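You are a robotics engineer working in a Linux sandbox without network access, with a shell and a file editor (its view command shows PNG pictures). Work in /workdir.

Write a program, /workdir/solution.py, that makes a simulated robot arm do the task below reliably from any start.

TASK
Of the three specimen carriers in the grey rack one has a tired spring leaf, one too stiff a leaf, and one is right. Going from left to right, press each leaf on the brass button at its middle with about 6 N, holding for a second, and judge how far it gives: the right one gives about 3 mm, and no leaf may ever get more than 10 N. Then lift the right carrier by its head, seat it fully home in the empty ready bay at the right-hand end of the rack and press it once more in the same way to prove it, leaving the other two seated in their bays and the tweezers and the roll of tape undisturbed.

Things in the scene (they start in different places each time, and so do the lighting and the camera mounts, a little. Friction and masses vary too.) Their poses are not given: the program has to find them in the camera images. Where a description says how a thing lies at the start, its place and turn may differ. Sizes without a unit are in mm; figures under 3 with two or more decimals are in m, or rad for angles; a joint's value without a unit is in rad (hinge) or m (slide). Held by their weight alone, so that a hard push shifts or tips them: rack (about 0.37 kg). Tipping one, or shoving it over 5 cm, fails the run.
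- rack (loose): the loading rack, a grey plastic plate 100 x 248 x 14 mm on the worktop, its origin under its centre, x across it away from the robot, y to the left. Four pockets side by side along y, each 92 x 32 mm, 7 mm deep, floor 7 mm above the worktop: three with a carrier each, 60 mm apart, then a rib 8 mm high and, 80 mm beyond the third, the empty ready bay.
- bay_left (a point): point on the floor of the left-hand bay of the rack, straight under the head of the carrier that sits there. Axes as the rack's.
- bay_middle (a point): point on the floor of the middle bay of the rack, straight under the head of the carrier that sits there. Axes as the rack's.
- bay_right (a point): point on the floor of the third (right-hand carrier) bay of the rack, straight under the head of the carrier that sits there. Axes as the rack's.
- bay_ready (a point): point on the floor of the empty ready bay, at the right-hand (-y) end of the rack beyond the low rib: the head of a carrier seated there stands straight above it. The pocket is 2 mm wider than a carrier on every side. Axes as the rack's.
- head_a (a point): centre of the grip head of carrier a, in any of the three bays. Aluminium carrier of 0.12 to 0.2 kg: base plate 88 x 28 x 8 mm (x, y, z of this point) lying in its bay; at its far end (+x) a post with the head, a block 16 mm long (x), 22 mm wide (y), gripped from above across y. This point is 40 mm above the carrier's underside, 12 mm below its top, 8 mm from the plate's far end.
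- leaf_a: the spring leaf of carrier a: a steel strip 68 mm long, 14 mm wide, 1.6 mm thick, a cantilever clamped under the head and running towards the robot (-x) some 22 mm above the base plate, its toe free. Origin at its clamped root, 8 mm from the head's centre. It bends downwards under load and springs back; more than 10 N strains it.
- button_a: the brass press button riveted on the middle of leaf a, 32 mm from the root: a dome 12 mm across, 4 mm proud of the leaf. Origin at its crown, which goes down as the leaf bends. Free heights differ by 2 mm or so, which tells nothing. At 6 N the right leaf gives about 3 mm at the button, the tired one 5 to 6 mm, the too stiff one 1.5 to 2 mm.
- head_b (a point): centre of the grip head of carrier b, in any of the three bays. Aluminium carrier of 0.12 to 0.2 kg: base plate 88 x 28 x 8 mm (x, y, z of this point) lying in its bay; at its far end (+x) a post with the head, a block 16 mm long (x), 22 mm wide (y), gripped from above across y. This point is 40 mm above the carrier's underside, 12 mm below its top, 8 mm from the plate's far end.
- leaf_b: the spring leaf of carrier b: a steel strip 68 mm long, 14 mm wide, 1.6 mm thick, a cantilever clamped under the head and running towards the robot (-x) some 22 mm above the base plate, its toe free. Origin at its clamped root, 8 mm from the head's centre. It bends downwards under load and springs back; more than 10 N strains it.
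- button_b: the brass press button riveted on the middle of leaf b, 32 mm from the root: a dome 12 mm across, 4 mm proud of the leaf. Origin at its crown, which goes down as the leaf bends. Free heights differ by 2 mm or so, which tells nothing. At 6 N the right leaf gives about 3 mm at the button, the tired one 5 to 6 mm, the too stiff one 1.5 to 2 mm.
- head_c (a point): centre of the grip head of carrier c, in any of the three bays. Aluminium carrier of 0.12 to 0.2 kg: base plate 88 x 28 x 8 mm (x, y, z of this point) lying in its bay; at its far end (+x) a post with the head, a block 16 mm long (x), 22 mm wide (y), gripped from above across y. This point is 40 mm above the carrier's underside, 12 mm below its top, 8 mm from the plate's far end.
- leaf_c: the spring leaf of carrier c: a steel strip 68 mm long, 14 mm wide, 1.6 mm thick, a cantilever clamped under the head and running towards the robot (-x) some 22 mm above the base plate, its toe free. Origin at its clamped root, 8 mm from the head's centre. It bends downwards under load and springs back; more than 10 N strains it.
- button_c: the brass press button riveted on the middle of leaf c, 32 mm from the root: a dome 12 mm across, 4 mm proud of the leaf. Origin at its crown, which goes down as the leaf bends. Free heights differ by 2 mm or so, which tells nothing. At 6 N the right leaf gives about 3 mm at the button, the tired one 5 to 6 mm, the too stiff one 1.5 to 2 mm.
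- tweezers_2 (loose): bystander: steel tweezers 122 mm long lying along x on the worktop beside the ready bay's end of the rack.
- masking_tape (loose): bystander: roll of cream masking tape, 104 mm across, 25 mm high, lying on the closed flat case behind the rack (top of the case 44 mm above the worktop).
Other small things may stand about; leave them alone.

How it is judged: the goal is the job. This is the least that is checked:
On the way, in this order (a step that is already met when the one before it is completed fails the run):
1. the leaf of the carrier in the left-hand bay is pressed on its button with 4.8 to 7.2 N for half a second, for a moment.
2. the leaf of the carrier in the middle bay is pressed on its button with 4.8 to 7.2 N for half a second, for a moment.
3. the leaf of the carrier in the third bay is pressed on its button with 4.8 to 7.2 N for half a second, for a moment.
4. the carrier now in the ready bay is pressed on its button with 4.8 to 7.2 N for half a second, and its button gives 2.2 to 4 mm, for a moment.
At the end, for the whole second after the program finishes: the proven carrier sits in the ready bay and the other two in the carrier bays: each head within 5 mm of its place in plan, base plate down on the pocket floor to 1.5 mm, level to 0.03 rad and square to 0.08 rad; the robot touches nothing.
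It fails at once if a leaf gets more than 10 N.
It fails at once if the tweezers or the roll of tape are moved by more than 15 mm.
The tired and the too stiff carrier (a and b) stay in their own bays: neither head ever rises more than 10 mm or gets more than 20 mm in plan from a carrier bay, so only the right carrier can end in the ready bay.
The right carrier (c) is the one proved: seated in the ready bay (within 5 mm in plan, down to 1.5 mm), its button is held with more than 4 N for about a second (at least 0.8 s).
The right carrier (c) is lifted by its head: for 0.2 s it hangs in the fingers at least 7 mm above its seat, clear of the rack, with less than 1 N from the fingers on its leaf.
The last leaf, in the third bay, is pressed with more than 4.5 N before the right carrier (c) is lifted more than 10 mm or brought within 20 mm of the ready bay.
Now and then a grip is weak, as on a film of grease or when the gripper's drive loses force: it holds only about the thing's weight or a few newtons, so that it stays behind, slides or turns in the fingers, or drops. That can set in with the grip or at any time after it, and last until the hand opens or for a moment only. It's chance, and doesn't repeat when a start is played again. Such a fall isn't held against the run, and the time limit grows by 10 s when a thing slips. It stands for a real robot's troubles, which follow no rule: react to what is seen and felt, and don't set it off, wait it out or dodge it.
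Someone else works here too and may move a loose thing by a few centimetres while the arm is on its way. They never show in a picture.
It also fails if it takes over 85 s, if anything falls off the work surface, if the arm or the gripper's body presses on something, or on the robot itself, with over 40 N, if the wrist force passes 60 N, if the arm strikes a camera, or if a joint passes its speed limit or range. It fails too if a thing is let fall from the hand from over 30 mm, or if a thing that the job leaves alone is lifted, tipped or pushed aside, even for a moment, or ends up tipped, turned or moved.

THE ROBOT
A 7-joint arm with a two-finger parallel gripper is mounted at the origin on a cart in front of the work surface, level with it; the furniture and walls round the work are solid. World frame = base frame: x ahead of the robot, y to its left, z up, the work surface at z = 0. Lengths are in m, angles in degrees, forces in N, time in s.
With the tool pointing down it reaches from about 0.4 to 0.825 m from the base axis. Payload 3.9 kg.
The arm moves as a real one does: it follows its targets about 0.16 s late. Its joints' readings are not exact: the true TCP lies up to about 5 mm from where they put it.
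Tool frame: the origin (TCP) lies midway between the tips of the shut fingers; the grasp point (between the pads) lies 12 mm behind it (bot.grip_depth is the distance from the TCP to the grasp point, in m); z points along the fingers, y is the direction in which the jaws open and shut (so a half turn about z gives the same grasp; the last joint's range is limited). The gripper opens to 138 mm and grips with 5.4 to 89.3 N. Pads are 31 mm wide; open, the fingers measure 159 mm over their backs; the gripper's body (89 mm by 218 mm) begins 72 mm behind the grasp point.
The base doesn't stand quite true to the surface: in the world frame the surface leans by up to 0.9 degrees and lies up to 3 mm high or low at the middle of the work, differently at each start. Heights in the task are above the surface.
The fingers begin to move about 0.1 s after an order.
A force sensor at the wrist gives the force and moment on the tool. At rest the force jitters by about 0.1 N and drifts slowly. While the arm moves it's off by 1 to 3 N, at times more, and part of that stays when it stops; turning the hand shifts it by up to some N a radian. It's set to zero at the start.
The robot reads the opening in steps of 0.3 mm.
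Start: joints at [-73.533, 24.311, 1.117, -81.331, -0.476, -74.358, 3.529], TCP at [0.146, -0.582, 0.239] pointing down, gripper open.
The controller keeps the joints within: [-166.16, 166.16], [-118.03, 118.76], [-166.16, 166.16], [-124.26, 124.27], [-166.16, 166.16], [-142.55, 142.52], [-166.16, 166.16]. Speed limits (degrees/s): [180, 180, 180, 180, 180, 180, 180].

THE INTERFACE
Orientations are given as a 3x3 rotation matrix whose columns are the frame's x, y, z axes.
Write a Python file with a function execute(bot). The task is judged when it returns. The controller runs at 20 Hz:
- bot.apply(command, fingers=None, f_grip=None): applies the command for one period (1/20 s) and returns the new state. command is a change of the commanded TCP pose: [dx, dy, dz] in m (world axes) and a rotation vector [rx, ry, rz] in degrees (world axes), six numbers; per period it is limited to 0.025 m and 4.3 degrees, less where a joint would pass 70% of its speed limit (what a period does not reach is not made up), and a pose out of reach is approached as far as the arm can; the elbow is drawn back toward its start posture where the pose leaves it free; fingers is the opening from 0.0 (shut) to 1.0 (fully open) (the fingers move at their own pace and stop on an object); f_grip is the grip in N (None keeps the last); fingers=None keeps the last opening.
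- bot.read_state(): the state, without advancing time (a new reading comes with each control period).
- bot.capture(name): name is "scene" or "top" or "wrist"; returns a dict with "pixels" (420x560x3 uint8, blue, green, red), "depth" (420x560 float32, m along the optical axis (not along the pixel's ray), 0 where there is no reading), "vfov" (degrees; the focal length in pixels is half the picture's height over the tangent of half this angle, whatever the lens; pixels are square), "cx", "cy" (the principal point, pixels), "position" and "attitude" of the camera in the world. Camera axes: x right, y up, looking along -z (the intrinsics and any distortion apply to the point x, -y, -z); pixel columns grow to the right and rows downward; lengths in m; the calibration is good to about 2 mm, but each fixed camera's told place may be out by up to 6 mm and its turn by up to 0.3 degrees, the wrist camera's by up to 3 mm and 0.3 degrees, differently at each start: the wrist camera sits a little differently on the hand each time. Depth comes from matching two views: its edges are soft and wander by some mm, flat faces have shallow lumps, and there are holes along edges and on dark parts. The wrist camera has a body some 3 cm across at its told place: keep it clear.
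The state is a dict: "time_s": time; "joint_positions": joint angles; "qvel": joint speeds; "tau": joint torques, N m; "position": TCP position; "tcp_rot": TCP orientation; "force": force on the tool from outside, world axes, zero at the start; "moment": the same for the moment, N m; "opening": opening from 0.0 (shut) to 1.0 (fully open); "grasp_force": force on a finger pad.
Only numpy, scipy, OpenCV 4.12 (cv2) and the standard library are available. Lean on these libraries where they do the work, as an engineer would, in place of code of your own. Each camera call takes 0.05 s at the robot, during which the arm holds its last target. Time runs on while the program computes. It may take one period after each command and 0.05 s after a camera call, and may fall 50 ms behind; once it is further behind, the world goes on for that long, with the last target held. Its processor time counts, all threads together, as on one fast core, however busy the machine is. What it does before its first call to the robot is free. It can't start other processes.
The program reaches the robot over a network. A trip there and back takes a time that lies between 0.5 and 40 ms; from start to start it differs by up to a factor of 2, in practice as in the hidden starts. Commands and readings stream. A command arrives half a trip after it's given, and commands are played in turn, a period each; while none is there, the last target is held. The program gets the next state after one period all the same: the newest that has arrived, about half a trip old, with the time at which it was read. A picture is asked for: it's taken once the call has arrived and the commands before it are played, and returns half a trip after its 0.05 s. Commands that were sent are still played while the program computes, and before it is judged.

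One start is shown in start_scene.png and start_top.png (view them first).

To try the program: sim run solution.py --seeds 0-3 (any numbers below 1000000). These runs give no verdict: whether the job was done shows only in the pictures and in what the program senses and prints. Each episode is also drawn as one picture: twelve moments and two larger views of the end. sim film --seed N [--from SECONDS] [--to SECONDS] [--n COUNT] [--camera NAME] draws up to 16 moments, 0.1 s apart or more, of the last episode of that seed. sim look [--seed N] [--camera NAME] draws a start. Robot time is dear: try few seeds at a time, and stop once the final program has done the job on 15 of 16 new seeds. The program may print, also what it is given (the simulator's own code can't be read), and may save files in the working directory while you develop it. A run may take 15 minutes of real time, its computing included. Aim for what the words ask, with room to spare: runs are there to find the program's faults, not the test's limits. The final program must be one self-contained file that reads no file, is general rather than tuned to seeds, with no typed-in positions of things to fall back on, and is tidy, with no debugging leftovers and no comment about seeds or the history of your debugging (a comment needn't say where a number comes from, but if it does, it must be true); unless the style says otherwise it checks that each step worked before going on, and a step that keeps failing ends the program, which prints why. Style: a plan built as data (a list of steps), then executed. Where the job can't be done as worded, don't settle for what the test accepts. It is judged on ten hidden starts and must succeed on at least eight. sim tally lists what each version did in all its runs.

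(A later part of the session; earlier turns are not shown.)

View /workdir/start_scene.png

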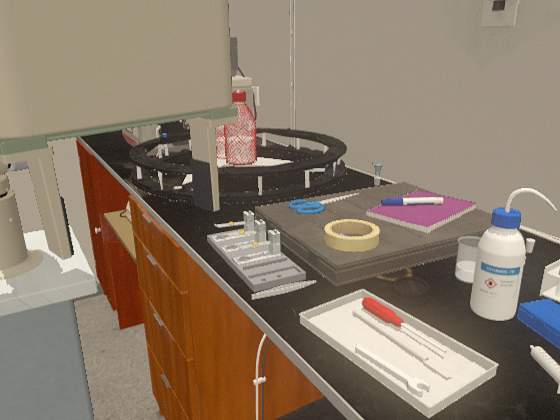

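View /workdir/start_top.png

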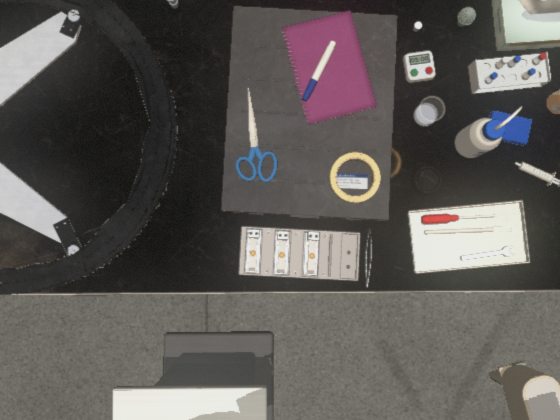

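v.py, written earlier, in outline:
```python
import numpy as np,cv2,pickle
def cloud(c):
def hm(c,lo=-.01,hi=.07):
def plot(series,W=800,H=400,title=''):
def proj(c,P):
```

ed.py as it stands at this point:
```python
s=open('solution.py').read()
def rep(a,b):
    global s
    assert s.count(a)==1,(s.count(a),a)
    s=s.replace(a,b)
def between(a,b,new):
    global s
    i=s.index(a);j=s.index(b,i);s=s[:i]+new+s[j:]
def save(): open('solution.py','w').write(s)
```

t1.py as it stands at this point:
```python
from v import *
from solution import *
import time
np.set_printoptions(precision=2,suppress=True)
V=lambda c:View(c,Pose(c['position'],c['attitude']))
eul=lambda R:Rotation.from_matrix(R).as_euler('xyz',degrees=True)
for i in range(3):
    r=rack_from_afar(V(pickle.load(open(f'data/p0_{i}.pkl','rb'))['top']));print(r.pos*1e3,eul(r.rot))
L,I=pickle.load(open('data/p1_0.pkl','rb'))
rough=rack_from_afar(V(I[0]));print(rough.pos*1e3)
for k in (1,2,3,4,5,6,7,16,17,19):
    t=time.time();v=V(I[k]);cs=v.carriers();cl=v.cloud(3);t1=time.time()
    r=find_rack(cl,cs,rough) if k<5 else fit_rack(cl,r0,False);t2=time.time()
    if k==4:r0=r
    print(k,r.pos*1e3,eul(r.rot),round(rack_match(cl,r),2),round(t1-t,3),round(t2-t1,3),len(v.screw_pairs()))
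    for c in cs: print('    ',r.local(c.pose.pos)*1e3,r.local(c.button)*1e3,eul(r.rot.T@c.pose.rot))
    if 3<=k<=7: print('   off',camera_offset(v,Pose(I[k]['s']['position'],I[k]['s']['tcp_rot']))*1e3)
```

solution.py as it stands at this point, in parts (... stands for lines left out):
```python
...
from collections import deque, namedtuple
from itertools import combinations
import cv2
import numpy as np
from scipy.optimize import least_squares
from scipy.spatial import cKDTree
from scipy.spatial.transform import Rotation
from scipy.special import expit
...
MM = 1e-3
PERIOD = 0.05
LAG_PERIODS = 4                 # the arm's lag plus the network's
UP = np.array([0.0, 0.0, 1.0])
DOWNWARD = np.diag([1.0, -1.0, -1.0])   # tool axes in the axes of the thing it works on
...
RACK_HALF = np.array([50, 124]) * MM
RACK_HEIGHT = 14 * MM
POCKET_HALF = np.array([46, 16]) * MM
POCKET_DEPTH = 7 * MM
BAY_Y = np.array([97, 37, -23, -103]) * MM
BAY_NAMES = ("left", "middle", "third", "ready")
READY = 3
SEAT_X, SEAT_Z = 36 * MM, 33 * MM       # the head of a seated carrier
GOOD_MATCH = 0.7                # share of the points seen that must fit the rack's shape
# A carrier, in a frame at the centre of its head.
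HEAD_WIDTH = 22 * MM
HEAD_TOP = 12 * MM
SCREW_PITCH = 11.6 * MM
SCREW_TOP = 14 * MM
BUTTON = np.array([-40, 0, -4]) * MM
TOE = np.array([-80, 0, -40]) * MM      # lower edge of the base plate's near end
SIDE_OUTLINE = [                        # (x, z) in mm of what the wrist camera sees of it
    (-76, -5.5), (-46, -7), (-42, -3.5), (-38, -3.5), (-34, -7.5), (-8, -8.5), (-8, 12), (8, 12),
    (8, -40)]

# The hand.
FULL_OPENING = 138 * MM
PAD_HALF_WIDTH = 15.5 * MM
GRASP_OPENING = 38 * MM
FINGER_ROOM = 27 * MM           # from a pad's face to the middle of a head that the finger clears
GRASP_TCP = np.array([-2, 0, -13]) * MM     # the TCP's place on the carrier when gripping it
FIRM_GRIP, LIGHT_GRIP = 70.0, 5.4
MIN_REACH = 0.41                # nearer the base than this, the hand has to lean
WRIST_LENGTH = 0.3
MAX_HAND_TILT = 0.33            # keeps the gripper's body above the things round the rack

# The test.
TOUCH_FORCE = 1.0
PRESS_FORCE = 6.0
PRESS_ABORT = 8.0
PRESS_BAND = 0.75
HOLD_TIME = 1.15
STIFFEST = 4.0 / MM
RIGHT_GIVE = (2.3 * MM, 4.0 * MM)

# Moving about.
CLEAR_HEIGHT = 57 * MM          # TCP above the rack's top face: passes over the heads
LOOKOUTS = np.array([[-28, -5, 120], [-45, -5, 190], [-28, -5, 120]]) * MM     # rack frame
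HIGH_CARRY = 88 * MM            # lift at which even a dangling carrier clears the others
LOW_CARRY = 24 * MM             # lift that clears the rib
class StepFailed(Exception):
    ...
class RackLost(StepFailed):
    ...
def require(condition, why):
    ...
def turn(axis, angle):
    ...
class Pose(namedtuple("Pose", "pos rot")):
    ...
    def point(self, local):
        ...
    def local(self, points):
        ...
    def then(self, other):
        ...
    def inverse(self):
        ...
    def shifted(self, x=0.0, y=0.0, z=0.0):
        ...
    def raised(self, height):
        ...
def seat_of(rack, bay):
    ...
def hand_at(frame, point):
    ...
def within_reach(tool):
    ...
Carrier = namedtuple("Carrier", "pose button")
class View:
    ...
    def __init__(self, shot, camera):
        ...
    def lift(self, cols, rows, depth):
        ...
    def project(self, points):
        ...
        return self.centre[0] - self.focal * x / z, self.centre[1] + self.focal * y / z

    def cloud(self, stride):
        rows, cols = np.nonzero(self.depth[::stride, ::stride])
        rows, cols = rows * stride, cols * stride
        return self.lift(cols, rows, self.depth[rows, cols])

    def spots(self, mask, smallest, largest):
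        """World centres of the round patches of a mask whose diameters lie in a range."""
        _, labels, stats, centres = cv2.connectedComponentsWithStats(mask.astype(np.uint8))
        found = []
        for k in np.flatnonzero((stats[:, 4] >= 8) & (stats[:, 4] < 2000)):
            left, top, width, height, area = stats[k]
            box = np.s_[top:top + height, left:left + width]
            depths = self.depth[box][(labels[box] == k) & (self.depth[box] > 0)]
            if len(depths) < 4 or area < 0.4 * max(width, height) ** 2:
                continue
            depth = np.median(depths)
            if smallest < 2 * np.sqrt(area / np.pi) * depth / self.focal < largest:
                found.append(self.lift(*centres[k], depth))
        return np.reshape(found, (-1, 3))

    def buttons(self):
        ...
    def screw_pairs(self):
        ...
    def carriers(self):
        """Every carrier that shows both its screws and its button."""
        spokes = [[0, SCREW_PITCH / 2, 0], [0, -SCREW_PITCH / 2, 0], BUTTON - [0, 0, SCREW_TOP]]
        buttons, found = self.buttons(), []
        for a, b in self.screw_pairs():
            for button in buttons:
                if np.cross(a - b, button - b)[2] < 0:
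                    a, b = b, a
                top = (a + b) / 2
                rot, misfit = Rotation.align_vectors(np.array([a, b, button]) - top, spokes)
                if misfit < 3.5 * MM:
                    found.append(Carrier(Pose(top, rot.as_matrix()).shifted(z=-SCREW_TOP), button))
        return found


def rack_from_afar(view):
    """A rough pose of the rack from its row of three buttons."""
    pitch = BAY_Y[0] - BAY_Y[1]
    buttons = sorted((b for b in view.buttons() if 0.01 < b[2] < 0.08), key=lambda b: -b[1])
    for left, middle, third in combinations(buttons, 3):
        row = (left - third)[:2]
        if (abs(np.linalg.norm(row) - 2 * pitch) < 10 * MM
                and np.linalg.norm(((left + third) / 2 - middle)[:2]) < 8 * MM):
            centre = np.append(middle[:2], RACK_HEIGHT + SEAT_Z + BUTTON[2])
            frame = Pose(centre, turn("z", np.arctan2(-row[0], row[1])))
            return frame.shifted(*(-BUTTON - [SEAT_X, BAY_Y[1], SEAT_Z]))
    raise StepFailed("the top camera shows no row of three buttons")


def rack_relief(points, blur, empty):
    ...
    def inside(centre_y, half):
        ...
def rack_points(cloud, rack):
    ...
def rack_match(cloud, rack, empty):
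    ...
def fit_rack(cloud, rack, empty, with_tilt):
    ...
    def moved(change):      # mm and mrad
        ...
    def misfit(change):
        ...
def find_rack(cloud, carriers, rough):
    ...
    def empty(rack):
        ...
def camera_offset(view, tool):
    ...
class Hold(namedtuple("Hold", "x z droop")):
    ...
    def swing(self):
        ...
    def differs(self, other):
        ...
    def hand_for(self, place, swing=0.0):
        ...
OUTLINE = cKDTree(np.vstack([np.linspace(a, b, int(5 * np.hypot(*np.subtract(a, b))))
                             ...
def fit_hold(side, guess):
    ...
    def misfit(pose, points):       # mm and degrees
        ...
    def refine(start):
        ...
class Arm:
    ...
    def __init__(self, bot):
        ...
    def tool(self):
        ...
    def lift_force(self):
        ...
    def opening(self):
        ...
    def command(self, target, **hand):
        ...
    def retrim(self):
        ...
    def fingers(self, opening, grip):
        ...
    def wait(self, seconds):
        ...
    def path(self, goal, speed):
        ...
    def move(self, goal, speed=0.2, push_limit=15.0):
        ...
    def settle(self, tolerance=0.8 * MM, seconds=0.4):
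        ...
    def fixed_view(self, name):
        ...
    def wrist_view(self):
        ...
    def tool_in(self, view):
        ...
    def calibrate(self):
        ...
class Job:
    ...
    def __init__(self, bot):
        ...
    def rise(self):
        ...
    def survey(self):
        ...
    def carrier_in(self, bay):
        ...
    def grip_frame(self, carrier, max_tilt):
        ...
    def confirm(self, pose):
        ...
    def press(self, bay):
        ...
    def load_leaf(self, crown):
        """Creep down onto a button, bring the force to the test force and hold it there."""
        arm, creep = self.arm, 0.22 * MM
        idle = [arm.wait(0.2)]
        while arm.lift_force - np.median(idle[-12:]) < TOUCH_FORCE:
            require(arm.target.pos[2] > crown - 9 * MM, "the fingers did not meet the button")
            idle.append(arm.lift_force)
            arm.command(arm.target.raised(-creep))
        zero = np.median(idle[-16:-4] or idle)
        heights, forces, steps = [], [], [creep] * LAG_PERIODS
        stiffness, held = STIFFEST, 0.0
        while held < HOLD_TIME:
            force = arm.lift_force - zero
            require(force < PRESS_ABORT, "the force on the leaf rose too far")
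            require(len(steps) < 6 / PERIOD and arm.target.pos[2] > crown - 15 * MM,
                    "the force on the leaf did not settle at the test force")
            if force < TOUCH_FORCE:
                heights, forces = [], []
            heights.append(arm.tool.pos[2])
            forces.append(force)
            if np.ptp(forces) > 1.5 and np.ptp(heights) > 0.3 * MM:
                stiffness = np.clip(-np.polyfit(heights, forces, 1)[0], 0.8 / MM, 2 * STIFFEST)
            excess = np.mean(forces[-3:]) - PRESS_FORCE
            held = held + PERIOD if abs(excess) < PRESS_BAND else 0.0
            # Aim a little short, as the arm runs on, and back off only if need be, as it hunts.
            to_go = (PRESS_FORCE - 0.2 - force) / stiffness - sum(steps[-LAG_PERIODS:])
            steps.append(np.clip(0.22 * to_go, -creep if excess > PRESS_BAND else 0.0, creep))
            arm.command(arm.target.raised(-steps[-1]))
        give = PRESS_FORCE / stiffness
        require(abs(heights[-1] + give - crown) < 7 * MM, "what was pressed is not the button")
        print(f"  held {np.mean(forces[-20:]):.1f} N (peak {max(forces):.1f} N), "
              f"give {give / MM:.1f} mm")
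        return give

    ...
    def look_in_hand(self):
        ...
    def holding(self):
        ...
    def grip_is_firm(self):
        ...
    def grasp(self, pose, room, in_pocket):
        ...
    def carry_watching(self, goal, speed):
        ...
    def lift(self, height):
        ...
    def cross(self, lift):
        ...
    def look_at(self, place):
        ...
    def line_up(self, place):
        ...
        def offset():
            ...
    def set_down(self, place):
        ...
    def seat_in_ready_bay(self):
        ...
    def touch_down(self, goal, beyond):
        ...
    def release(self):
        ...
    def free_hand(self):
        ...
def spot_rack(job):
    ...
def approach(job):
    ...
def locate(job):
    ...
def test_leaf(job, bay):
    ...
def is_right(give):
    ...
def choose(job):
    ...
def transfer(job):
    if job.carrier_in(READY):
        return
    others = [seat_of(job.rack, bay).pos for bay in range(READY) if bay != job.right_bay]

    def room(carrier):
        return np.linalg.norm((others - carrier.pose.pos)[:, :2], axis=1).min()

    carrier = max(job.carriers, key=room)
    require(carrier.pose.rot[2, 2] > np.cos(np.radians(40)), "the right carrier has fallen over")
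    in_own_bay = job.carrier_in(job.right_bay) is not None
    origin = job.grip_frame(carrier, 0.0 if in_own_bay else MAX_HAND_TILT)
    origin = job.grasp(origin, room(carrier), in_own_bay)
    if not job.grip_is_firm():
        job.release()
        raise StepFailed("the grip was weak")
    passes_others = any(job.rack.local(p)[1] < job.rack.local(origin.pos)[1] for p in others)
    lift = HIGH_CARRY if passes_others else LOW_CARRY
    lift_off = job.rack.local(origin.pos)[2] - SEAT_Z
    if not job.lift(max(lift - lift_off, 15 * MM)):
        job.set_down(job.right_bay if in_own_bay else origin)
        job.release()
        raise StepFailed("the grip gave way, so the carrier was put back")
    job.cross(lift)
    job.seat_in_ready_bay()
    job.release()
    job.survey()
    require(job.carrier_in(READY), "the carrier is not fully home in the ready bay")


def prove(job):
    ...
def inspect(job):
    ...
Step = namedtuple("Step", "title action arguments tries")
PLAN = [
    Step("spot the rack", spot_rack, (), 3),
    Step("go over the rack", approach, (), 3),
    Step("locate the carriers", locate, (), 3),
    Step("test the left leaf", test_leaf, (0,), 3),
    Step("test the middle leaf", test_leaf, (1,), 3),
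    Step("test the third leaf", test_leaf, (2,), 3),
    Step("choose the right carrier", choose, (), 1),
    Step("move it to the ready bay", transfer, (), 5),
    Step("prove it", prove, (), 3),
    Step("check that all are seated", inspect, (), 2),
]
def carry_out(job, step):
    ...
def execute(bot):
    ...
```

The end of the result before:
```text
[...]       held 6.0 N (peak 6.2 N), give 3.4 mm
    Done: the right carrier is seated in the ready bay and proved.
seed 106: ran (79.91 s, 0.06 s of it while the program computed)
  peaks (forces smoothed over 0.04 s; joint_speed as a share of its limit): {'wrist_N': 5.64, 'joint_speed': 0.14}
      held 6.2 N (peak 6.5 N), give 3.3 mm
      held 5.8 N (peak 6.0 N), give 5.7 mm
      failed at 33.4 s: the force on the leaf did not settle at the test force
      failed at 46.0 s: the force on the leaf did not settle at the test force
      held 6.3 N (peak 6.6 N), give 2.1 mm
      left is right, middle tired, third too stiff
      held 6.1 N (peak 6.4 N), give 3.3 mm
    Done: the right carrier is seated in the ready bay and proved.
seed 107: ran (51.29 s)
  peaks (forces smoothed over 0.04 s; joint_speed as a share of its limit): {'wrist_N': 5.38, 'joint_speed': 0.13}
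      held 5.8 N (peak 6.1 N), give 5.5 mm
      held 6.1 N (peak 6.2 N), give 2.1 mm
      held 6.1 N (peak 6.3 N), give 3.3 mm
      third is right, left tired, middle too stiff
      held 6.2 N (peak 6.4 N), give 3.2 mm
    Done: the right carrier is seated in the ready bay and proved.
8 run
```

```bash
cd /workdir; rm -f data/r_*; sed -i 's/\]\[:24\]/][:30]/; s/n=.data\/r_%d.pkl.%len.*;print(n/n="data\/r_%d.pkl"%round(-r.job.rack.pos[1]*1e3);print(n/' mk.py; python3 mk.py; sim run dev.py --seeds 100,104,106 | grep -e seed -e confirm -e failed -e held -e data/ -e prove
```

```text
seed 100: ran (55.48 s, 0.25 s of it while the program computed)
         confirm [-1.1  0.4  0. ]
         confirm [-0.9  0.3  0.1]
      held 5.7 N (peak 5.9 N), give 2.0 mm
         confirm [-0.8  0.3  0.3]
         confirm [-0.2 -0.3  0.4]
         confirm [-0.1 -0.   0.3]
      held 5.7 N (peak 5.9 N), give 5.7 mm
         confirm [ 0.5 -0.2  0.4]
         confirm [0.5 0.1 0.3]
         confirm [ 0.4 -0.2  0.3]
      held 5.8 N (peak 6.0 N), give 3.4 mm
         confirm [ 0.5 -0.2  0.3]
         confirm [-1.8  1.3  0.6]
    40.6 s: prove it
         confirm [ 1.3  0.  -0.1]
      failed at 44.4 s: the carrier is no longer where it was seen
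         confirm [ 1.3 -0.   0.2]
      failed at 49.3 s: the carrier is no longer where it was seen
         confirm [ 1.4 -0.   0.4]
      failed at 54.2 s: the carrier is no longer where it was seen
    Stopped: could not prove it.
    data/r_107.pkl [-3.23726544 -0.1         0.        ]
seed 104: ran (71.26 s, 0.31 s of it while the program computed)
         confirm [-0.7  0.4  0.2]
         confirm [-0.7  0.4  0.5]
      held 6.0 N (peak 6.3 N), give 3.2 mm
         confirm [-0.3  0.3  0.6]
         confirm [-0.2  0.2  0.1]
         confirm [-0.3  0.2  0.2]
      held 5.8 N (peak 5.9 N), give 5.7 mm
         confirm [0.3 0.1 0.1]
         confirm [ 0.3 -0.   0.1]
         confirm [ 0.4 -0.   0.2]
      held 6.3 N (peak 6.4 N), give 2.0 mm
         confirm [0.3 0.  0. ]
         confirm [1.1 0.7 0.4]
    42.6 s: prove it
         confirm [ 0.8  0.1 -0.3]
         confirm [ 0.8  0.1 -0.2]
      held 5.9 N (peak 6.1 N), give 3.3 mm
      failed at 50.8 s: the carrier is no longer where it was seen
         confirm [ 0.6  0.  -0.3]
         confirm [ 0.7  0.  -0.3]
      held 5.9 N (peak 6.1 N), give 3.4 mm
      failed at 60.4 s: the carrier is no longer where it was seen
         confirm [0.7 0.1 0. ]
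         confirm [ 0.7 -0.   0.1]
      held 6.0 N (peak 6.2 N), give 3.4 mm
      failed at 70.0 s: the carrier is no longer where it was seen
    Stopped: could not prove it.
    data/r_91.pkl [-2.92067862 -0.6         0.        ]
seed 106: ran (54.56 s, 0.32 s of it while the program computed)
         confirm [-0.8  0.2 -0.3]
         confirm [-0.8  0.  -0.3]
      held 6.3 N (peak 6.5 N), give 3.3 mm
         confirm [-0.7 -0.1 -0.3]
         confirm [-0.3 -0.1 -0.2]
         confirm [-0.3 -0.1 -0.3]
      held 5.8 N (peak 6.0 N), give 5.7 mm
         confirm [ 0.3 -0.3 -0.3]
         confirm [ 0.3 -0.2  0.1]
         confirm [ 0.3 -0.3 -0.2]
      held 6.5 N (peak 6.8 N), give 1.9 mm
         confirm [ 0.3 -0.4 -0.1]
         confirm [0.2 1.2 0.2]
    43.3 s: prove it
         confirm [ 1.1 -0.4  0.4]
         confirm [ 1.2 -0.3  0.4]
      held 6.2 N (peak 6.4 N), give 3.4 mm
         confirm [ 1.5 -0.5  0.4]
    Done: the right carrier is seated in the ready bay and proved.
    data/r_211.pkl [-1.10811774  0.4         0.        ]
seed 100 drawn, picture: /workdir/pics/film_45_100.png
seed 104 drawn, picture: /workdir/pics/film_45_104.png
seed 106 drawn, picture: /workdir/pics/film_45_106.png
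```

```bash
cd /workdir; python3 - <<'E'
from v import *
from solution import *
rows=[]
for n,t in ((107,44.2),(91,49.9)):
  L,I,e,r=pickle.load(open(f'data/r_{n}.pkl','rb'))
  c=min([c for c in I if c['s']['position'][2]<.06 and not c['hold']],key=lambda c:abs(c['s']['time_s']-t));print(c['s']['time_s'])
  grey=cv2.blur(cv2.cvtColor(c['pixels'],6),(3,3));ar=cv2.morphologyEx(grey,cv2.MORPH_CLOSE,np.ones((23,23),np.uint8))
  m=((grey<.6*ar)&(ar>80)).astype(np.uint8)*255
  z=lambda im:cv2.resize(im[110:260,170:350],None,fx=3,fy=3,interpolation=0)
  rows.append(np.hstack([z(c['pixels']),z(cv2.cvtColor(m,8)),z(hm(c,0,.08))]))
  v=View(c,Pose(c['position'],c['attitude']));print(v.spots(m>0,0,.02)*1e3)
cv2.imwrite('pics/a.png',np.vstack(rows))
L,I,e,r=pickle.load(open('data/r_211.pkl','rb'))
F=np.array([l['force'][2] for l in L]);t=np.array([l['time_s'] for l in L]);i=np.flatnonzero((t>22)&(F>np.median(F)+1.2))[0]
for l in L[i-6:i+34]: print(round(l['time_s'],2),round(l['cp'][2]*1e3,2),round(l['position'][2]*1e3,2),round(l['force'][2]-np.median(F[i-18:i-5]),2))
E
```

View /workdir/pics/a.png

```text
43.275
[[ 459.84569183 -205.31269416   59.25804189]]
49.625
[[ 468.15821526 -108.82925303   59.48679902]
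 [ 465.5260301  -189.85290868   59.65415068]
 [ 464.94623766 -201.529539     59.44339566]
 [ 467.32689429 -119.44286887   59.43234499]]
26.12 38.78 39.44 -0.15
26.18 38.56 39.22 -0.01
26.23 38.34 38.99 -0.1
26.27 38.12 38.78 0.07
26.32 37.9 38.6 0.28
26.38 37.68 38.45 0.89
26.43 37.46 38.3 1.46
26.48 37.41 38.12 1.75
26.52 37.35 37.96 2.15
26.57 37.27 37.84 2.49
26.62 37.18 37.77 2.78
26.68 37.07 37.65 2.84
26.73 36.99 37.55 3.29
26.77 36.84 37.47 3.57
26.82 36.74 37.36 3.98
26.88 36.69 37.29 4.06
26.93 36.63 37.16 4.51
26.98 36.61 37.04 4.61
27.02 36.56 36.98 5.05
27.07 36.54 36.92 5.28
27.12 36.54 36.86 5.45
27.18 36.53 36.8 5.59
27.23 36.53 36.78 5.73
27.27 36.53 36.71 5.92
27.32 36.53 36.68 6.02
27.38 36.53 36.67 6.12
27.43 36.53 36.63 6.12
27.48 36.53 36.6 6.31
27.52 36.53 36.58 6.24
27.57 36.53 36.57 6.38
27.62 36.53 36.57 6.52
27.68 36.53 36.54 6.68
27.73 36.53 36.55 6.67
27.77 36.53 36.53 6.64
27.82 36.53 36.51 6.57
27.88 36.53 36.52 6.76
27.93 36.53 36.51 6.68
27.98 36.53 36.51 6.73
28.02 36.53 36.48 6.68
28.07 36.53 36.5 6.56
```

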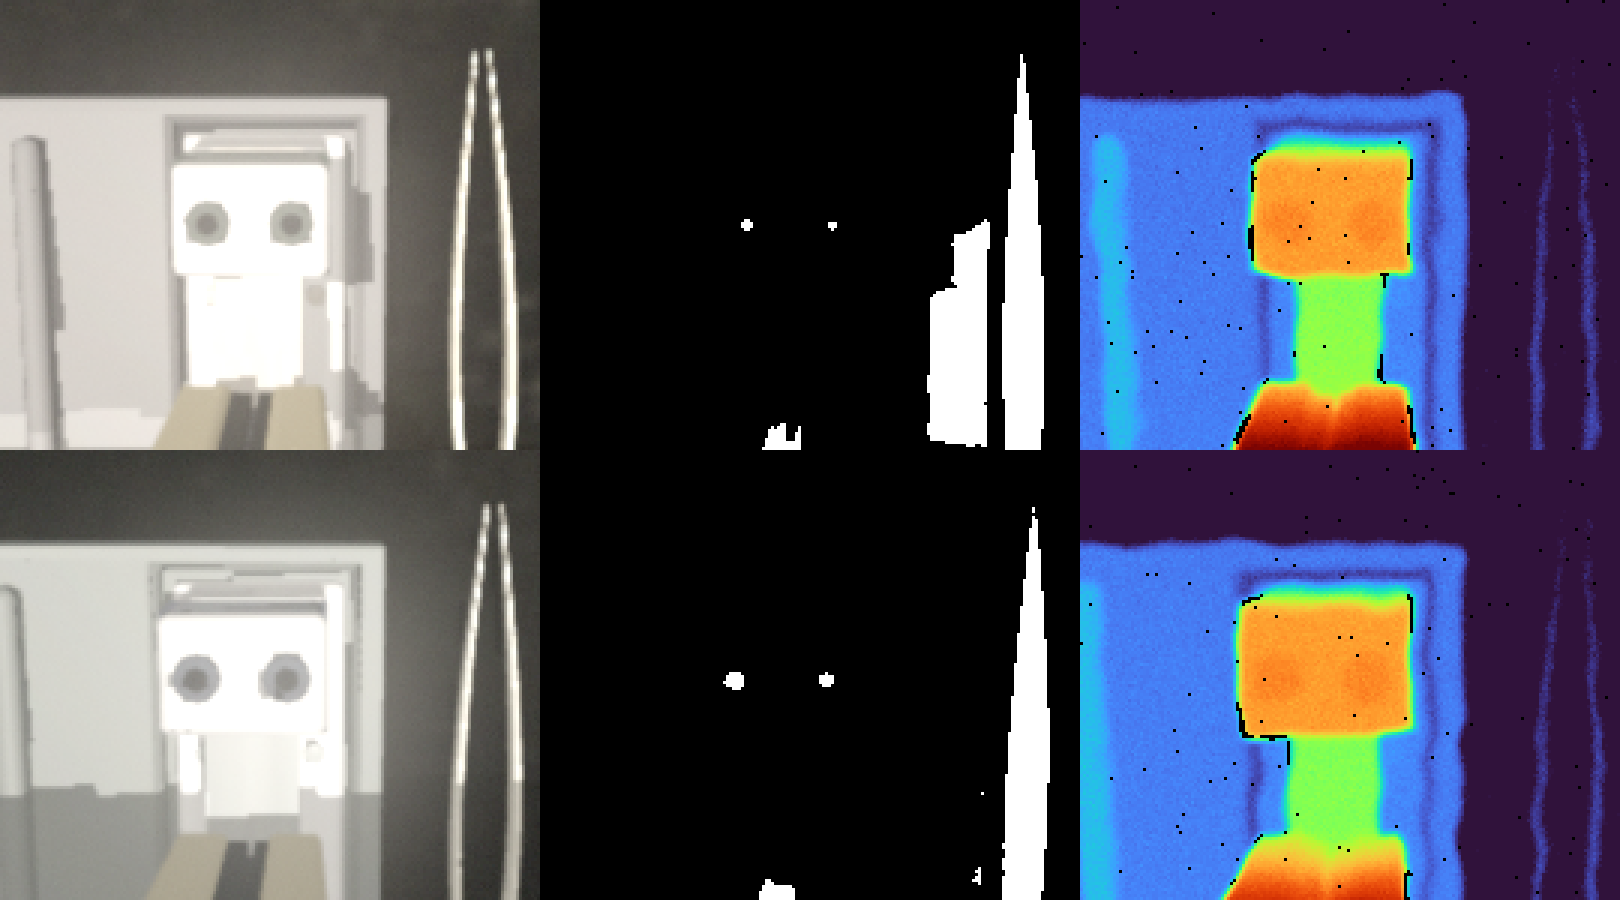

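```bash
cd /workdir; python3 - <<'E'
from ed import *
between("    def spots(self","def rack_from_afar",'''    def spots(self, masks, smallest, largest):
        """World centres of round patches of a given size, each from the first mask that has it."""
        found = []
        for mask in masks:
            _, labels, stats, centres = cv2.connectedComponentsWithStats(mask.astype(np.uint8))
            for k in np.flatnonzero((stats[:, 4] >= 8) & (stats[:, 4] < 2000)):
                left, top, width, height, area = stats[k]
                if area < 0.45 * max(width, height) ** 2:
                    continue
                box = np.s_[top:top + height, left:left + width]
                depths = self.depth[box][(labels[box] == k) & (self.depth[box] > 0)]
                if len(depths) < 4:
                    continue
                depth = np.median(depths)
                centre = self.lift(*centres[k], depth)
                if (smallest < 2 * np.sqrt(area / np.pi) * depth / self.focal < largest
                        and all(np.linalg.norm(centre - other) > largest / 2 for other in found)):
                    found.append(centre)
        return found

    def buttons(self):
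        """The brass buttons: small spots that are yellower than their surroundings."""
        yellow = cv2.cvtColor(self.pixels, cv2.COLOR_BGR2LAB)[..., 2]
        yellow = cv2.morphologyEx(yellow, cv2.MORPH_TOPHAT, np.ones((41, 41), np.uint8))
        return self.spots([yellow > level for level in (20, 30, 12)], 8 * MM, 17 * MM)

    def screw_pairs(self):
        """The pairs of dark screws on the heads, whose contrast depends much on the exposure."""
        grey = cv2.blur(cv2.cvtColor(self.pixels, cv2.COLOR_BGR2GRAY), (3, 3))
        around = cv2.morphologyEx(grey, cv2.MORPH_CLOSE, np.ones((23, 23), np.uint8))
        shade = np.where(around > 60, grey / np.maximum(around, 1), 1.0)
        screws = self.spots([shade < level for level in (0.6, 0.75, 0.45, 0.88)], 2 * MM, 8 * MM)
        return [(a, b) for a, b in combinations(screws, 2)
                if abs(np.linalg.norm(a - b) - SCREW_PITCH) < 1.5 * MM]

    def carriers(self):
        """Every carrier that shows both its screws and its button."""
        spokes = [[0, SCREW_PITCH / 2, 0], [0, -SCREW_PITCH / 2, 0], BUTTON - [0, 0, SCREW_TOP]]
        pairs, fits = self.screw_pairs(), []
        for button in self.buttons():
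            for a, b in pairs:
                if np.cross(a - b, button - b)[2] < 0:
                    a, b = b, a
                top = (a + b) / 2
                rot, misfit = Rotation.align_vectors(np.array([a, b, button]) - top, spokes)
                pose = Pose(top, rot.as_matrix()).shifted(z=-SCREW_TOP)
                if misfit < 3.5 * MM and pose.rot[2, 2] > np.cos(UPRIGHT):
                    fits.append((misfit, Carrier(pose, button)))
        found = []
        for _, carrier in sorted(fits, key=lambda fit: fit[0]):
            if all(np.linalg.norm(carrier.button - other.button) > 10 * MM
                   and np.linalg.norm(carrier.pose.pos - other.pose.pos) > 10 * MM
                   for other in found):
                found.append(carrier)
        return found


''')
rep('''    require(carrier.pose.rot[2, 2] > np.cos(np.radians(40)), "the right carrier has fallen over")
''','')
rep('''"""Every carrier that shows''','''"""Every upright carrier that shows''')
rep("SIDE_OUTLINE = [ ","UPRIGHT = 0.7                           # tilted more than this, it has fallen over\nSIDE_OUTLINE = [ ")
rep("to_go = (PRESS_FORCE - 0.2 - force) / stiffness - sum(steps[-LAG_PERIODS:])","to_go = (PRESS_FORCE - 0.15 - force) / stiffness - sum(steps[-2 * LAG_PERIODS:])")
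rep("np.clip(0.22 * to_go","np.clip(0.3 * to_go")
rep("PRESS_BAND = 0.75","PRESS_BAND = 0.8")
rep("HOLD_TIME = 1.15","HOLD_TIME = 1.25")
save()
E
cat > t3.py <<'E'
from v import *
from solution import *
import glob,time
for f in sorted(glob.glob('data/r_*'))+['data/p1_0.pkl']:
  D=pickle.load(open(f,'rb'));I=[c for c in D[1] if not c.get('hold') and c['position'][2]<.5 and c['position'][1]>-.9]
  for g in (1,.5,1.3,1.6):
    o=[];t=time.time()
    for c in I:
      v=View(dict(c,pixels=np.clip(c['pixels']*float(g),0,255).astype(np.uint8)),Pose(c['position'],c['attitude']))
      if c['s']['position'][2]>.11:o.append('C%d'%len(v.carriers()))
      else:
        P=[(a+b)/2 for a,b in v.screw_pairs()];o.append(str(sum(abs(p[2]-.06)<.008 and abs(p[1]-c['s']['position'][1])<.01 for p in P)))
    print(f,g,' '.join(o),round((time.time()-t)/len(I),3))
  top=D[1][0]
  print([ (rack_from_afar(View(dict(top,pixels=np.clip(top['pixels']*float(g),0,255).astype(np.uint8)),Pose(top['position'],top['attitude']))).pos*1e3).round().tolist() for g in (1,.5,1.3)])
E
python3 t3.py
```

```text
data/r_107.pkl 1 C3 C3 1 1 1 1 1 1 1 1 1 1 C3 1 1 C3 1 1 C3 1 1 0.018
data/r_107.pkl 0.5 C3 C3 1 1 1 1 1 1 1 1 1 1 C3 1 1 C3 1 1 C3 1 1 0.011
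data/r_107.pkl 1.3 C3 C3 1 1 1 1 1 1 1 1 1 1 C3 1 1 C3 1 1 C3 1 1 0.012
data/r_107.pkl 1.6 C3 C3 1 1 1 1 1 1 1 1 1 1 C3 0 0 C3 0 0 C3 0 0 0.013
[[431.0, -113.0, 14.0], [432.0, -113.0, 14.0], [432.0, -113.0, 14.0]]
data/r_211.pkl 1 C3 C3 1 1 1 1 1 1 1 1 1 1 C3 1 1 1 C3 0.011
data/r_211.pkl 0.5 C3 C3 1 1 1 1 1 1 1 1 1 1 C3 1 1 1 C3 0.01
data/r_211.pkl 1.3 C3 C3 1 1 1 1 1 1 1 1 1 1 C3 1 1 1 C3 0.011
data/r_211.pkl 1.6 C3 C3 1 1 1 1 1 1 1 1 1 0 C3 1 1 1 C3 0.013
[[425.0, -213.0, 14.0], [426.0, -213.0, 14.0], [425.0, -214.0, 14.0]]
data/r_91.pkl 1 C3 C3 1 1 1 1 1 1 1 1 1 1 C3 1 1 1 C3 1 1 1 C3 1 1 1 0.009
data/r_91.pkl 0.5 C3 C3 1 1 1 1 1 1 1 1 1 1 C3 1 1 1 C3 1 1 1 C3 1 1 1 0.009
data/r_91.pkl 1.3 C3 C3 1 1 1 1 1 1 1 1 1 1 C3 1 1 1 C3 1 1 1 C3 1 1 1 0.01
data/r_91.pkl 1.6 C3 C3 1 1 1 0 0 1 0 0 0 1 C3 1 1 0 C3 0 0 0 C3 0 0 0 0.011
[[431.0, -87.0, 14.0], [432.0, -87.0, 14.0], [431.0, -87.0, 14.0]]
data/p1_0.pkl 1 C3 C3 C3 C3 1 1 1 1 1 1 1 1 1 1 0 0.011
data/p1_0.pkl 0.5 C3 C3 C3 C3 1 1 1 1 1 1 1 1 1 1 0 0.009
data/p1_0.pkl 1.3 C3 C3 C3 C3 1 1 1 1 1 1 1 1 1 1 0 0.01
data/p1_0.pkl 1.6 C3 C3 C3 C3 1 1 1 1 1 1 1 1 1 1 0 0.011
[[427.0, -80.0, 14.0], [427.0, -80.0, 14.0], [427.0, -80.0, 14.0]]
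```

```bash
cd /workdir; sim run solution.py --seeds 100,106 | grep -v -E '^ +[0-9.]+ s: ' | grep -v -e printed -e drawn
```

```text
seed 100: ran (53.29 s, 0.06 s of it while the program computed)
  peaks (forces smoothed over 0.04 s; joint_speed as a share of its limit): {'wrist_N': 6.52, 'joint_speed': 0.19}
      held 5.6 N (peak 5.8 N), give 2.0 mm
      held 5.7 N (peak 5.9 N), give 5.7 mm
      held 5.7 N (peak 5.9 N), give 3.3 mm
      third is right, middle tired, left too stiff
      held 5.7 N (peak 6.0 N), give 3.4 mm
    Done: the right carrier is seated in the ready bay and proved.
seed 106: ran (55.69 s, 0.05 s of it while the program computed)
  peaks (forces smoothed over 0.04 s; joint_speed as a share of its limit): {'wrist_N': 5.92, 'joint_speed': 0.14}
      held 5.9 N (peak 6.4 N), give 3.3 mm
      held 5.7 N (peak 5.9 N), give 5.7 mm
      held 6.2 N (peak 6.4 N), give 2.0 mm
      left is right, middle tired, third too stiff
      held 5.9 N (peak 6.0 N), give 3.1 mm
    Done: the right carrier is seated in the ready bay and proved.
2 run
```

```bash
cd /workdir; sim run solution.py --seeds 200-207 > fin2.txt; grep -v -E '^ +[0-9.]+ s: ' fin2.txt | grep -v -e printed -e drawn
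```

```text
seed 200: ran (53.24 s, 0.06 s of it while the program computed)
  peaks (forces smoothed over 0.04 s; joint_speed as a share of its limit): {'wrist_N': 5.31, 'joint_speed': 0.18}
      held 6.1 N (peak 6.3 N), give 2.0 mm
      held 5.8 N (peak 6.0 N), give 5.5 mm
      held 5.9 N (peak 6.1 N), give 3.1 mm
      third is right, middle tired, left too stiff
      held 6.0 N (peak 6.1 N), give 3.3 mm
    Done: the right carrier is seated in the ready bay and proved.
seed 201: ran (52.33 s, 0.06 s of it while the program computed)
  peaks (forces smoothed over 0.04 s; joint_speed as a share of its limit): {'wrist_N': 6.15, 'joint_speed': 0.14}
      held 5.7 N (peak 6.0 N), give 5.7 mm
      held 5.7 N (peak 5.8 N), give 3.1 mm
      held 5.8 N (peak 6.0 N), give 2.1 mm
      middle is right, left tired, third too stiff
      held 5.6 N (peak 5.8 N), give 3.4 mm
    Done: the right carrier is seated in the ready bay and proved.
seed 202: ran (52.39 s, 0.06 s of it while the program computed)
  peaks (forces smoothed over 0.04 s; joint_speed as a share of its limit): {'wrist_N': 6.03, 'joint_speed': 0.16}
      held 5.7 N (peak 5.8 N), give 2.1 mm
      held 5.7 N (peak 5.8 N), give 6.0 mm
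      held 5.6 N (peak 5.9 N), give 3.0 mm
      third is right, middle tired, left too stiff
      held 5.6 N (peak 5.8 N), give 3.2 mm
    Done: the right carrier is seated in the ready bay and proved.
seed 203: ran (51.24 s, 0.06 s of it while the program computed)
  peaks (forces smoothed over 0.04 s; joint_speed as a share of its limit): {'wrist_N': 6.19, 'joint_speed': 0.15}
      held 5.6 N (peak 5.8 N), give 2.0 mm
      held 5.5 N (peak 5.7 N), give 3.4 mm
      held 5.6 N (peak 5.9 N), give 5.8 mm
      middle is right, third tired, left too stiff
      held 5.7 N (peak 5.8 N), give 3.3 mm
    Done: the right carrier is seated in the ready bay and proved.
seed 204: ran (53.38 s, 0.05 s of it while the program computed)
  peaks (forces smoothed over 0.04 s; joint_speed as a share of its limit): {'wrist_N': 5.86, 'joint_speed': 0.18}
      held 5.6 N (peak 5.9 N), give 5.5 mm
      held 5.9 N (peak 6.1 N), give 3.2 mm
      held 6.1 N (peak 6.3 N), give 2.1 mm
      middle is right, left tired, third too stiff
      held 5.7 N (peak 6.0 N), give 3.2 mm
    Done: the right carrier is seated in the ready bay and proved.
seed 205: ran (55.93 s, 0.05 s of it while the program computed)
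  peaks (forces smoothed over 0.04 s; joint_speed as a share of its limit): {'wrist_N': 6.87, 'joint_speed': 0.15}
      held 5.7 N (peak 5.9 N), give 6.2 mm
      held 5.7 N (peak 5.9 N), give 3.2 mm
      held 5.8 N (peak 6.0 N), give 2.0 mm
      middle is right, left tired, third too stiff
      held 5.6 N (peak 5.8 N), give 3.4 mm
    Done: the right carrier is seated in the ready bay and proved.
seed 206: ran (52.93 s)
  peaks (forces smoothed over 0.04 s; joint_speed as a share of its limit): {'wrist_N': 6.0, 'joint_speed': 0.16}
      held 5.8 N (peak 6.1 N), give 5.8 mm
      held 5.6 N (peak 5.9 N), give 2.1 mm
      held 5.7 N (peak 5.8 N), give 3.3 mm
      third is right, left tired, middle too stiff
      held 5.7 N (peak 6.0 N), give 3.1 mm
    Done: the right carrier is seated in the ready bay and proved.
seed 207: ran (56.13 s, 0.05 s of it while the program computed)
  peaks (forces smoothed over 0.04 s; joint_speed as a share of its limit): {'wrist_N': 6.04, 'joint_speed': 0.19}
      held 5.8 N (peak 6.0 N), give 5.5 mm
      held 5.6 N (peak 5.8 N), give 3.3 mm
      held 5.6 N (peak 5.8 N), give 2.1 mm
      middle is right, left tired, third too stiff
      held 5.7 N (peak 5.9 N), give 3.2 mm
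    Done: the right carrier is seated in the ready bay and proved.
8 run
```

```bash
cd /workdir; sim run solution.py --seeds 208-215 > fin3.txt; grep -v -E '^ +[0-9.]+ s: ' fin3.txt | grep -v -e printed -e drawn; python3 - <<'E'
import cv2,numpy as np,re
fs=re.findall(r'picture: (\S+)',open('fin2.txt').read()+open('fin3.txt').read())
ims=[cv2.resize(cv2.imread(f)[675:,:600],(480,360)) for f in fs]
cv2.imwrite('pics/a.png',np.vstack([np.hstack(ims[i:i+4]) for i in range(0,16,4)]))
E
sim tally
```

View /workdir/pics/a.png

```text
seed 208: ran (56.64 s, 0.05 s of it while the program computed)
  peaks (forces smoothed over 0.04 s; joint_speed as a share of its limit): {'wrist_N': 5.96, 'joint_speed': 0.15}
      held 5.7 N (peak 5.8 N), give 3.3 mm
      held 5.6 N (peak 5.9 N), give 1.9 mm
      held 5.6 N (peak 5.8 N), give 5.6 mm
      left is right, third tired, middle too stiff
      held 5.7 N (peak 5.9 N), give 3.2 mm
    Done: the right carrier is seated in the ready bay and proved.
seed 209: ran (55.73 s, 0.06 s of it while the program computed)
  peaks (forces smoothed over 0.04 s; joint_speed as a share of its limit): {'wrist_N': 5.73, 'joint_speed': 0.23}
      held 5.8 N (peak 6.0 N), give 5.6 mm
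      held 6.1 N (peak 6.4 N), give 1.9 mm
      held 5.8 N (peak 6.1 N), give 3.2 mm
      third is right, left tired, middle too stiff
      held 5.8 N (peak 6.1 N), give 3.3 mm
    Done: the right carrier is seated in the ready bay and proved.
seed 210: ran (61.68 s)
  peaks (forces smoothed over 0.04 s; joint_speed as a share of its limit): {'wrist_N': 5.91, 'joint_speed': 0.15}
      held 5.7 N (peak 5.9 N), give 3.1 mm
      held 5.7 N (peak 5.8 N), give 2.0 mm
      held 5.7 N (peak 5.9 N), give 5.8 mm
      left is right, third tired, middle too stiff
      failed at 35.1 s: the grip was weak
      held 5.7 N (peak 5.9 N), give 3.2 mm
    Done: the right carrier is seated in the ready bay and proved.
seed 211: ran (53.93 s, 0.05 s of it while the program computed)
  peaks (forces smoothed over 0.04 s; joint_speed as a share of its limit): {'wrist_N': 5.42, 'joint_speed': 0.16}
      held 5.6 N (peak 5.9 N), give 5.6 mm
      held 5.8 N (peak 6.0 N), give 3.2 mm
      held 6.1 N (peak 6.3 N), give 2.0 mm
      middle is right, left tired, third too stiff
      held 6.0 N (peak 6.2 N), give 3.2 mm
    Done: the right carrier is seated in the ready bay and proved.
seed 212: ran (54.79 s, 0.06 s of it while the program computed)
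  peaks (forces smoothed over 0.04 s; joint_speed as a share of its limit): {'wrist_N': 6.19, 'joint_speed': 0.15}
      held 5.7 N (peak 6.1 N), give 3.3 mm
      held 5.5 N (peak 5.8 N), give 5.8 mm
      held 5.5 N (peak 5.7 N), give 2.0 mm
      left is right, middle tired, third too stiff
      held 5.6 N (peak 5.8 N), give 3.3 mm
    Done: the right carrier is seated in the ready bay and proved.
seed 213: ran (54.93 s)
  peaks (forces smoothed over 0.04 s; joint_speed as a share of its limit): {'wrist_N': 6.48, 'joint_speed': 0.18}
      held 5.6 N (peak 6.0 N), give 2.0 mm
      held 5.7 N (peak 5.9 N), give 3.2 mm
      held 5.7 N (peak 5.9 N), give 5.8 mm
      middle is right, third tired, left too stiff
      held 5.6 N (peak 5.8 N), give 3.3 mm
    Done: the right carrier is seated in the ready bay and proved.
seed 214: ran (53.53 s)
  peaks (forces smoothed over 0.04 s; joint_speed as a share of its limit): {'wrist_N': 5.85, 'joint_speed': 0.15}
      held 5.7 N (peak 5.9 N), give 6.2 mm
      held 5.8 N (peak 5.9 N), give 3.3 mm
      held 6.2 N (peak 6.4 N), give 2.0 mm
      middle is right, left tired, third too stiff
      held 5.8 N (peak 5.9 N), give 3.3 mm
    Done: the right carrier is seated in the ready bay and proved.
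seed 215: ran (54.69 s, 0.05 s of it while the program computed)
  peaks (forces smoothed over 0.04 s; joint_speed as a share of its limit): {'wrist_N': 5.91, 'joint_speed': 0.13}
      held 5.9 N (peak 6.1 N), give 3.1 mm
      held 5.6 N (peak 5.8 N), give 2.1 mm
      held 5.6 N (peak 5.8 N), give 5.5 mm
      left is right, third tired, middle too stiff
      held 5.7 N (peak 5.9 N), give 3.3 mm
    Done: the right carrier is seated in the ready bay and proved.
8 run
versions 1-3: 6 runs
version 4, dev.py: 2 runs, on seeds 0-1; peak wrist force 7 N, highest fall 0 mm, largest shift of a thing to be left alone 0 mm
version 5, dev.py: 4 runs, on seeds 1-4; peak wrist force 7 N, highest fall 0 mm, largest shift of a thing to be left alone 0 mm
version 6, dev.py: 8 runs, on seeds 4-11; peak wrist force 7 N, highest fall 0 mm, largest shift of a thing to be left alone 0 mm
version 7, dev.py: 4 runs, on seeds 1-4; peak wrist force 8 N, highest fall 55 mm, largest shift of a thing to be left alone 7 mm
version 8, dev.py: 3 runs, on seeds 2,4-5; peak wrist force 9 N, highest fall 0 mm, largest shift of a thing to be left alone 0 mm
version 9, dev.py: 3 runs, on seeds 2,4,6; peak wrist force 10 N, highest fall 0 mm, largest shift of a thing to be left alone 0 mm
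version 10, dev.py: 1 runs, on seeds 6; peak wrist force 10 N, highest fall 0 mm, largest shift of a thing to be left alone 0 mm
version 11, dev.py: 2 runs, on seeds 2,6; peak wrist force 6 N, highest fall 0 mm, largest shift of a thing to be left alone 0 mm
version 12, dev.py: 1 runs, on seeds 7; peak wrist force 6 N, highest fall 0 mm, largest shift of a thing to be left alone 0 mm
version 13, solution.py: 8 runs, on seeds 100-107; peak wrist force 6 N, highest fall 0 mm, largest shift of a thing to be left alone 0 mm
version 14, dev.py: 3 runs, on seeds 100,104,106; peak wrist force 6 N, highest fall 0 mm, largest shift of a thing to be left alone 0 mm
version 15, solution.py as it stands: 18 runs, on seeds 100,106,200-215; peak wrist force 7 N, highest fall 0 mm, largest shift of a thing to be left alone 0 mm
```

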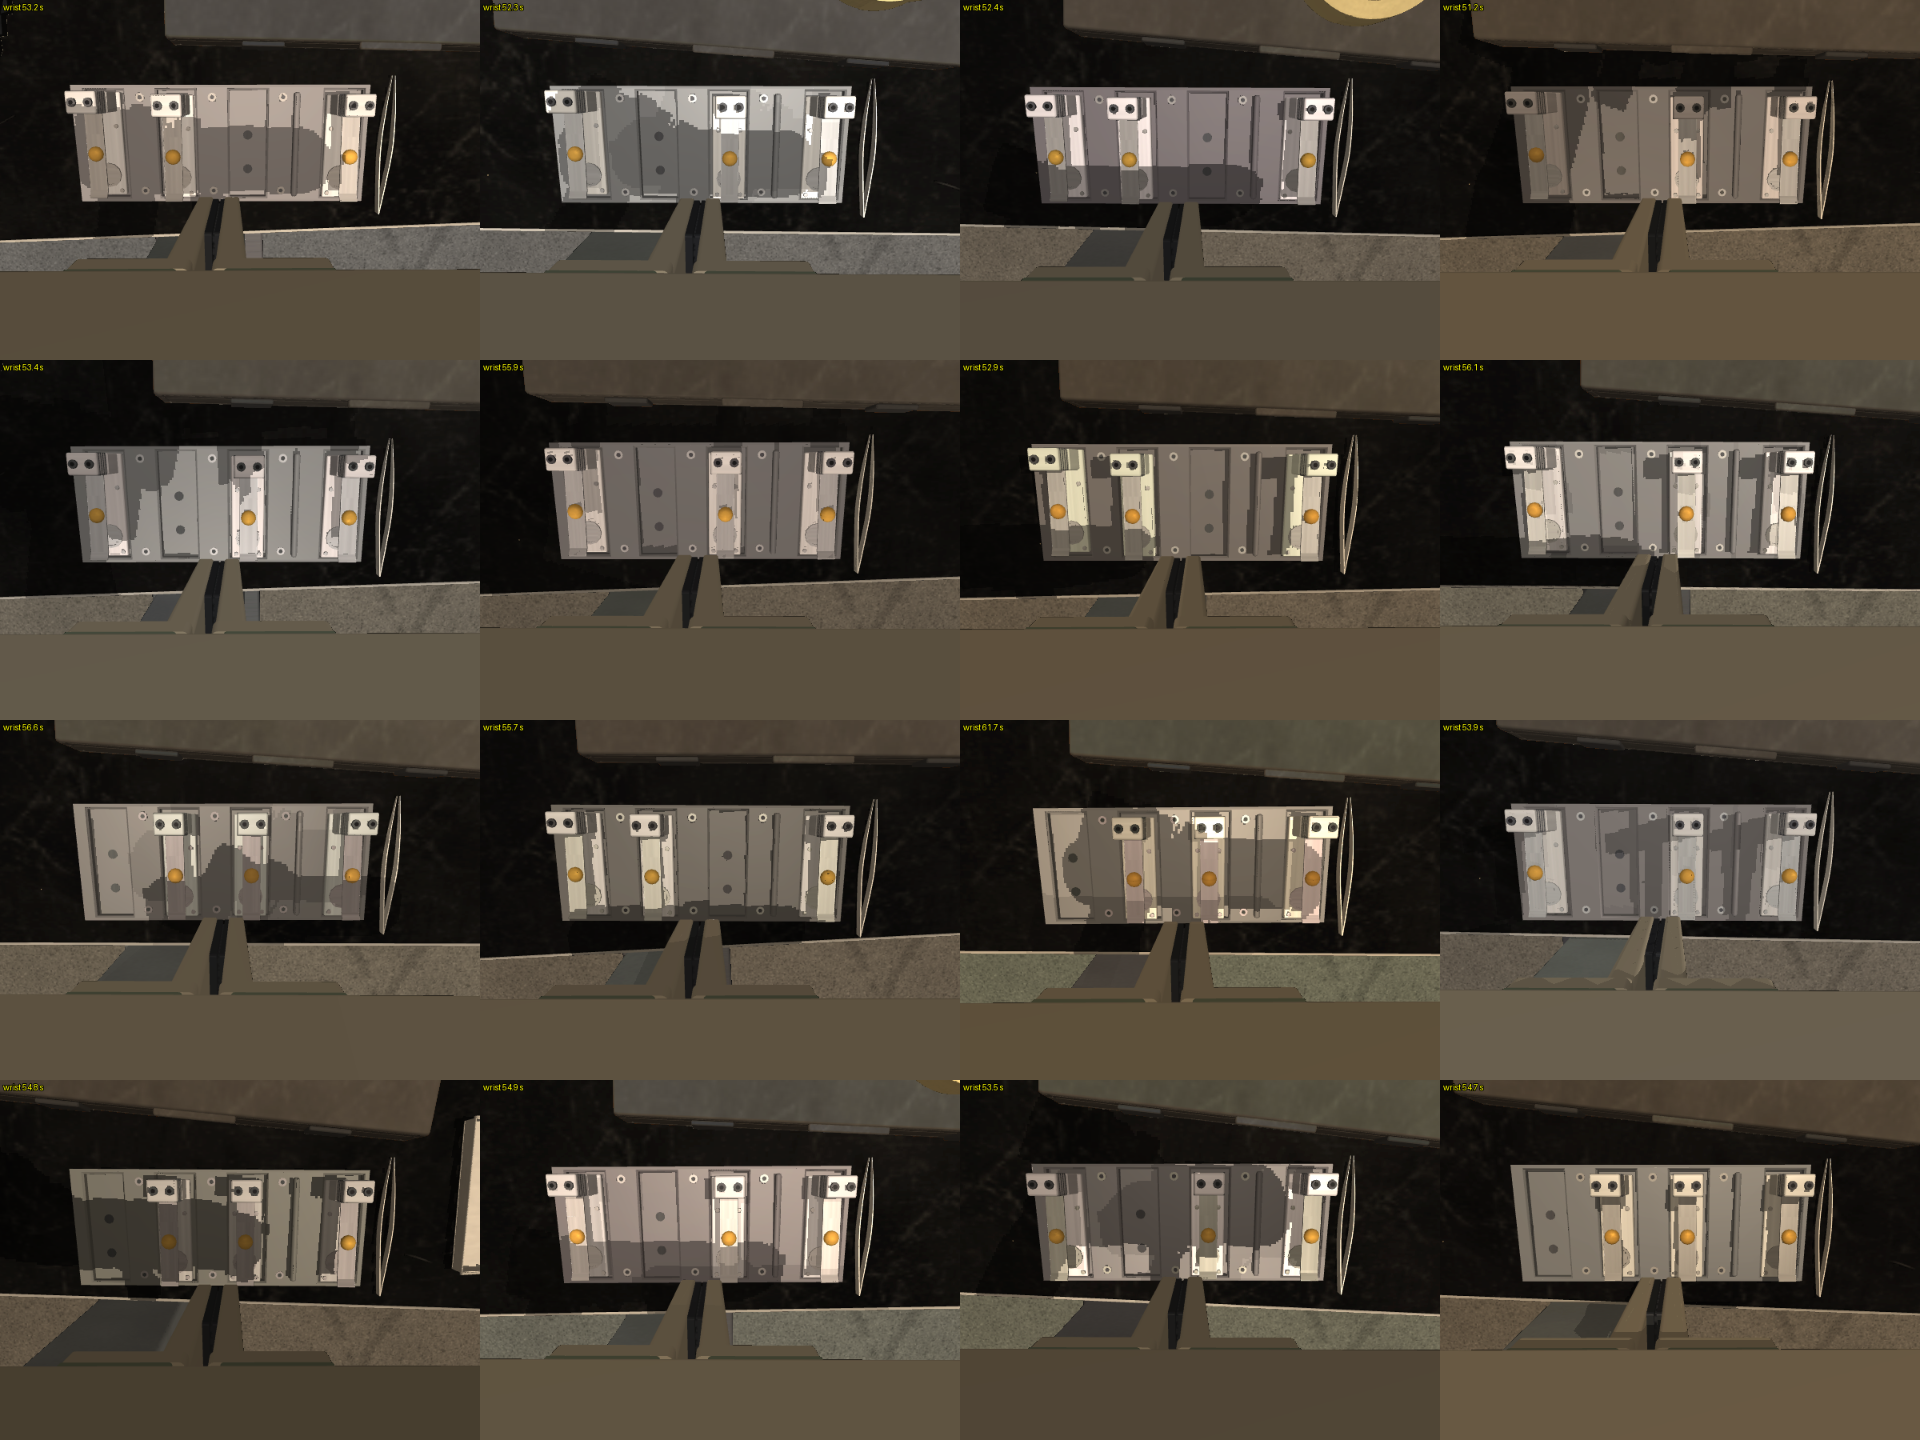

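```bash
cd /workdir; rm -rf data __pycache__ dev.py ed.py f.py f1.py f2.py mk.py pl.py probe?.py t?.py v.py o.txt fin?.txt; ls; grep -n -i -e seed -e debug -e 'open(' solution.py; wc -l solution.py
```

```text
pics
solution.py
start_scene.png
start_top.png
888 solution.py
```

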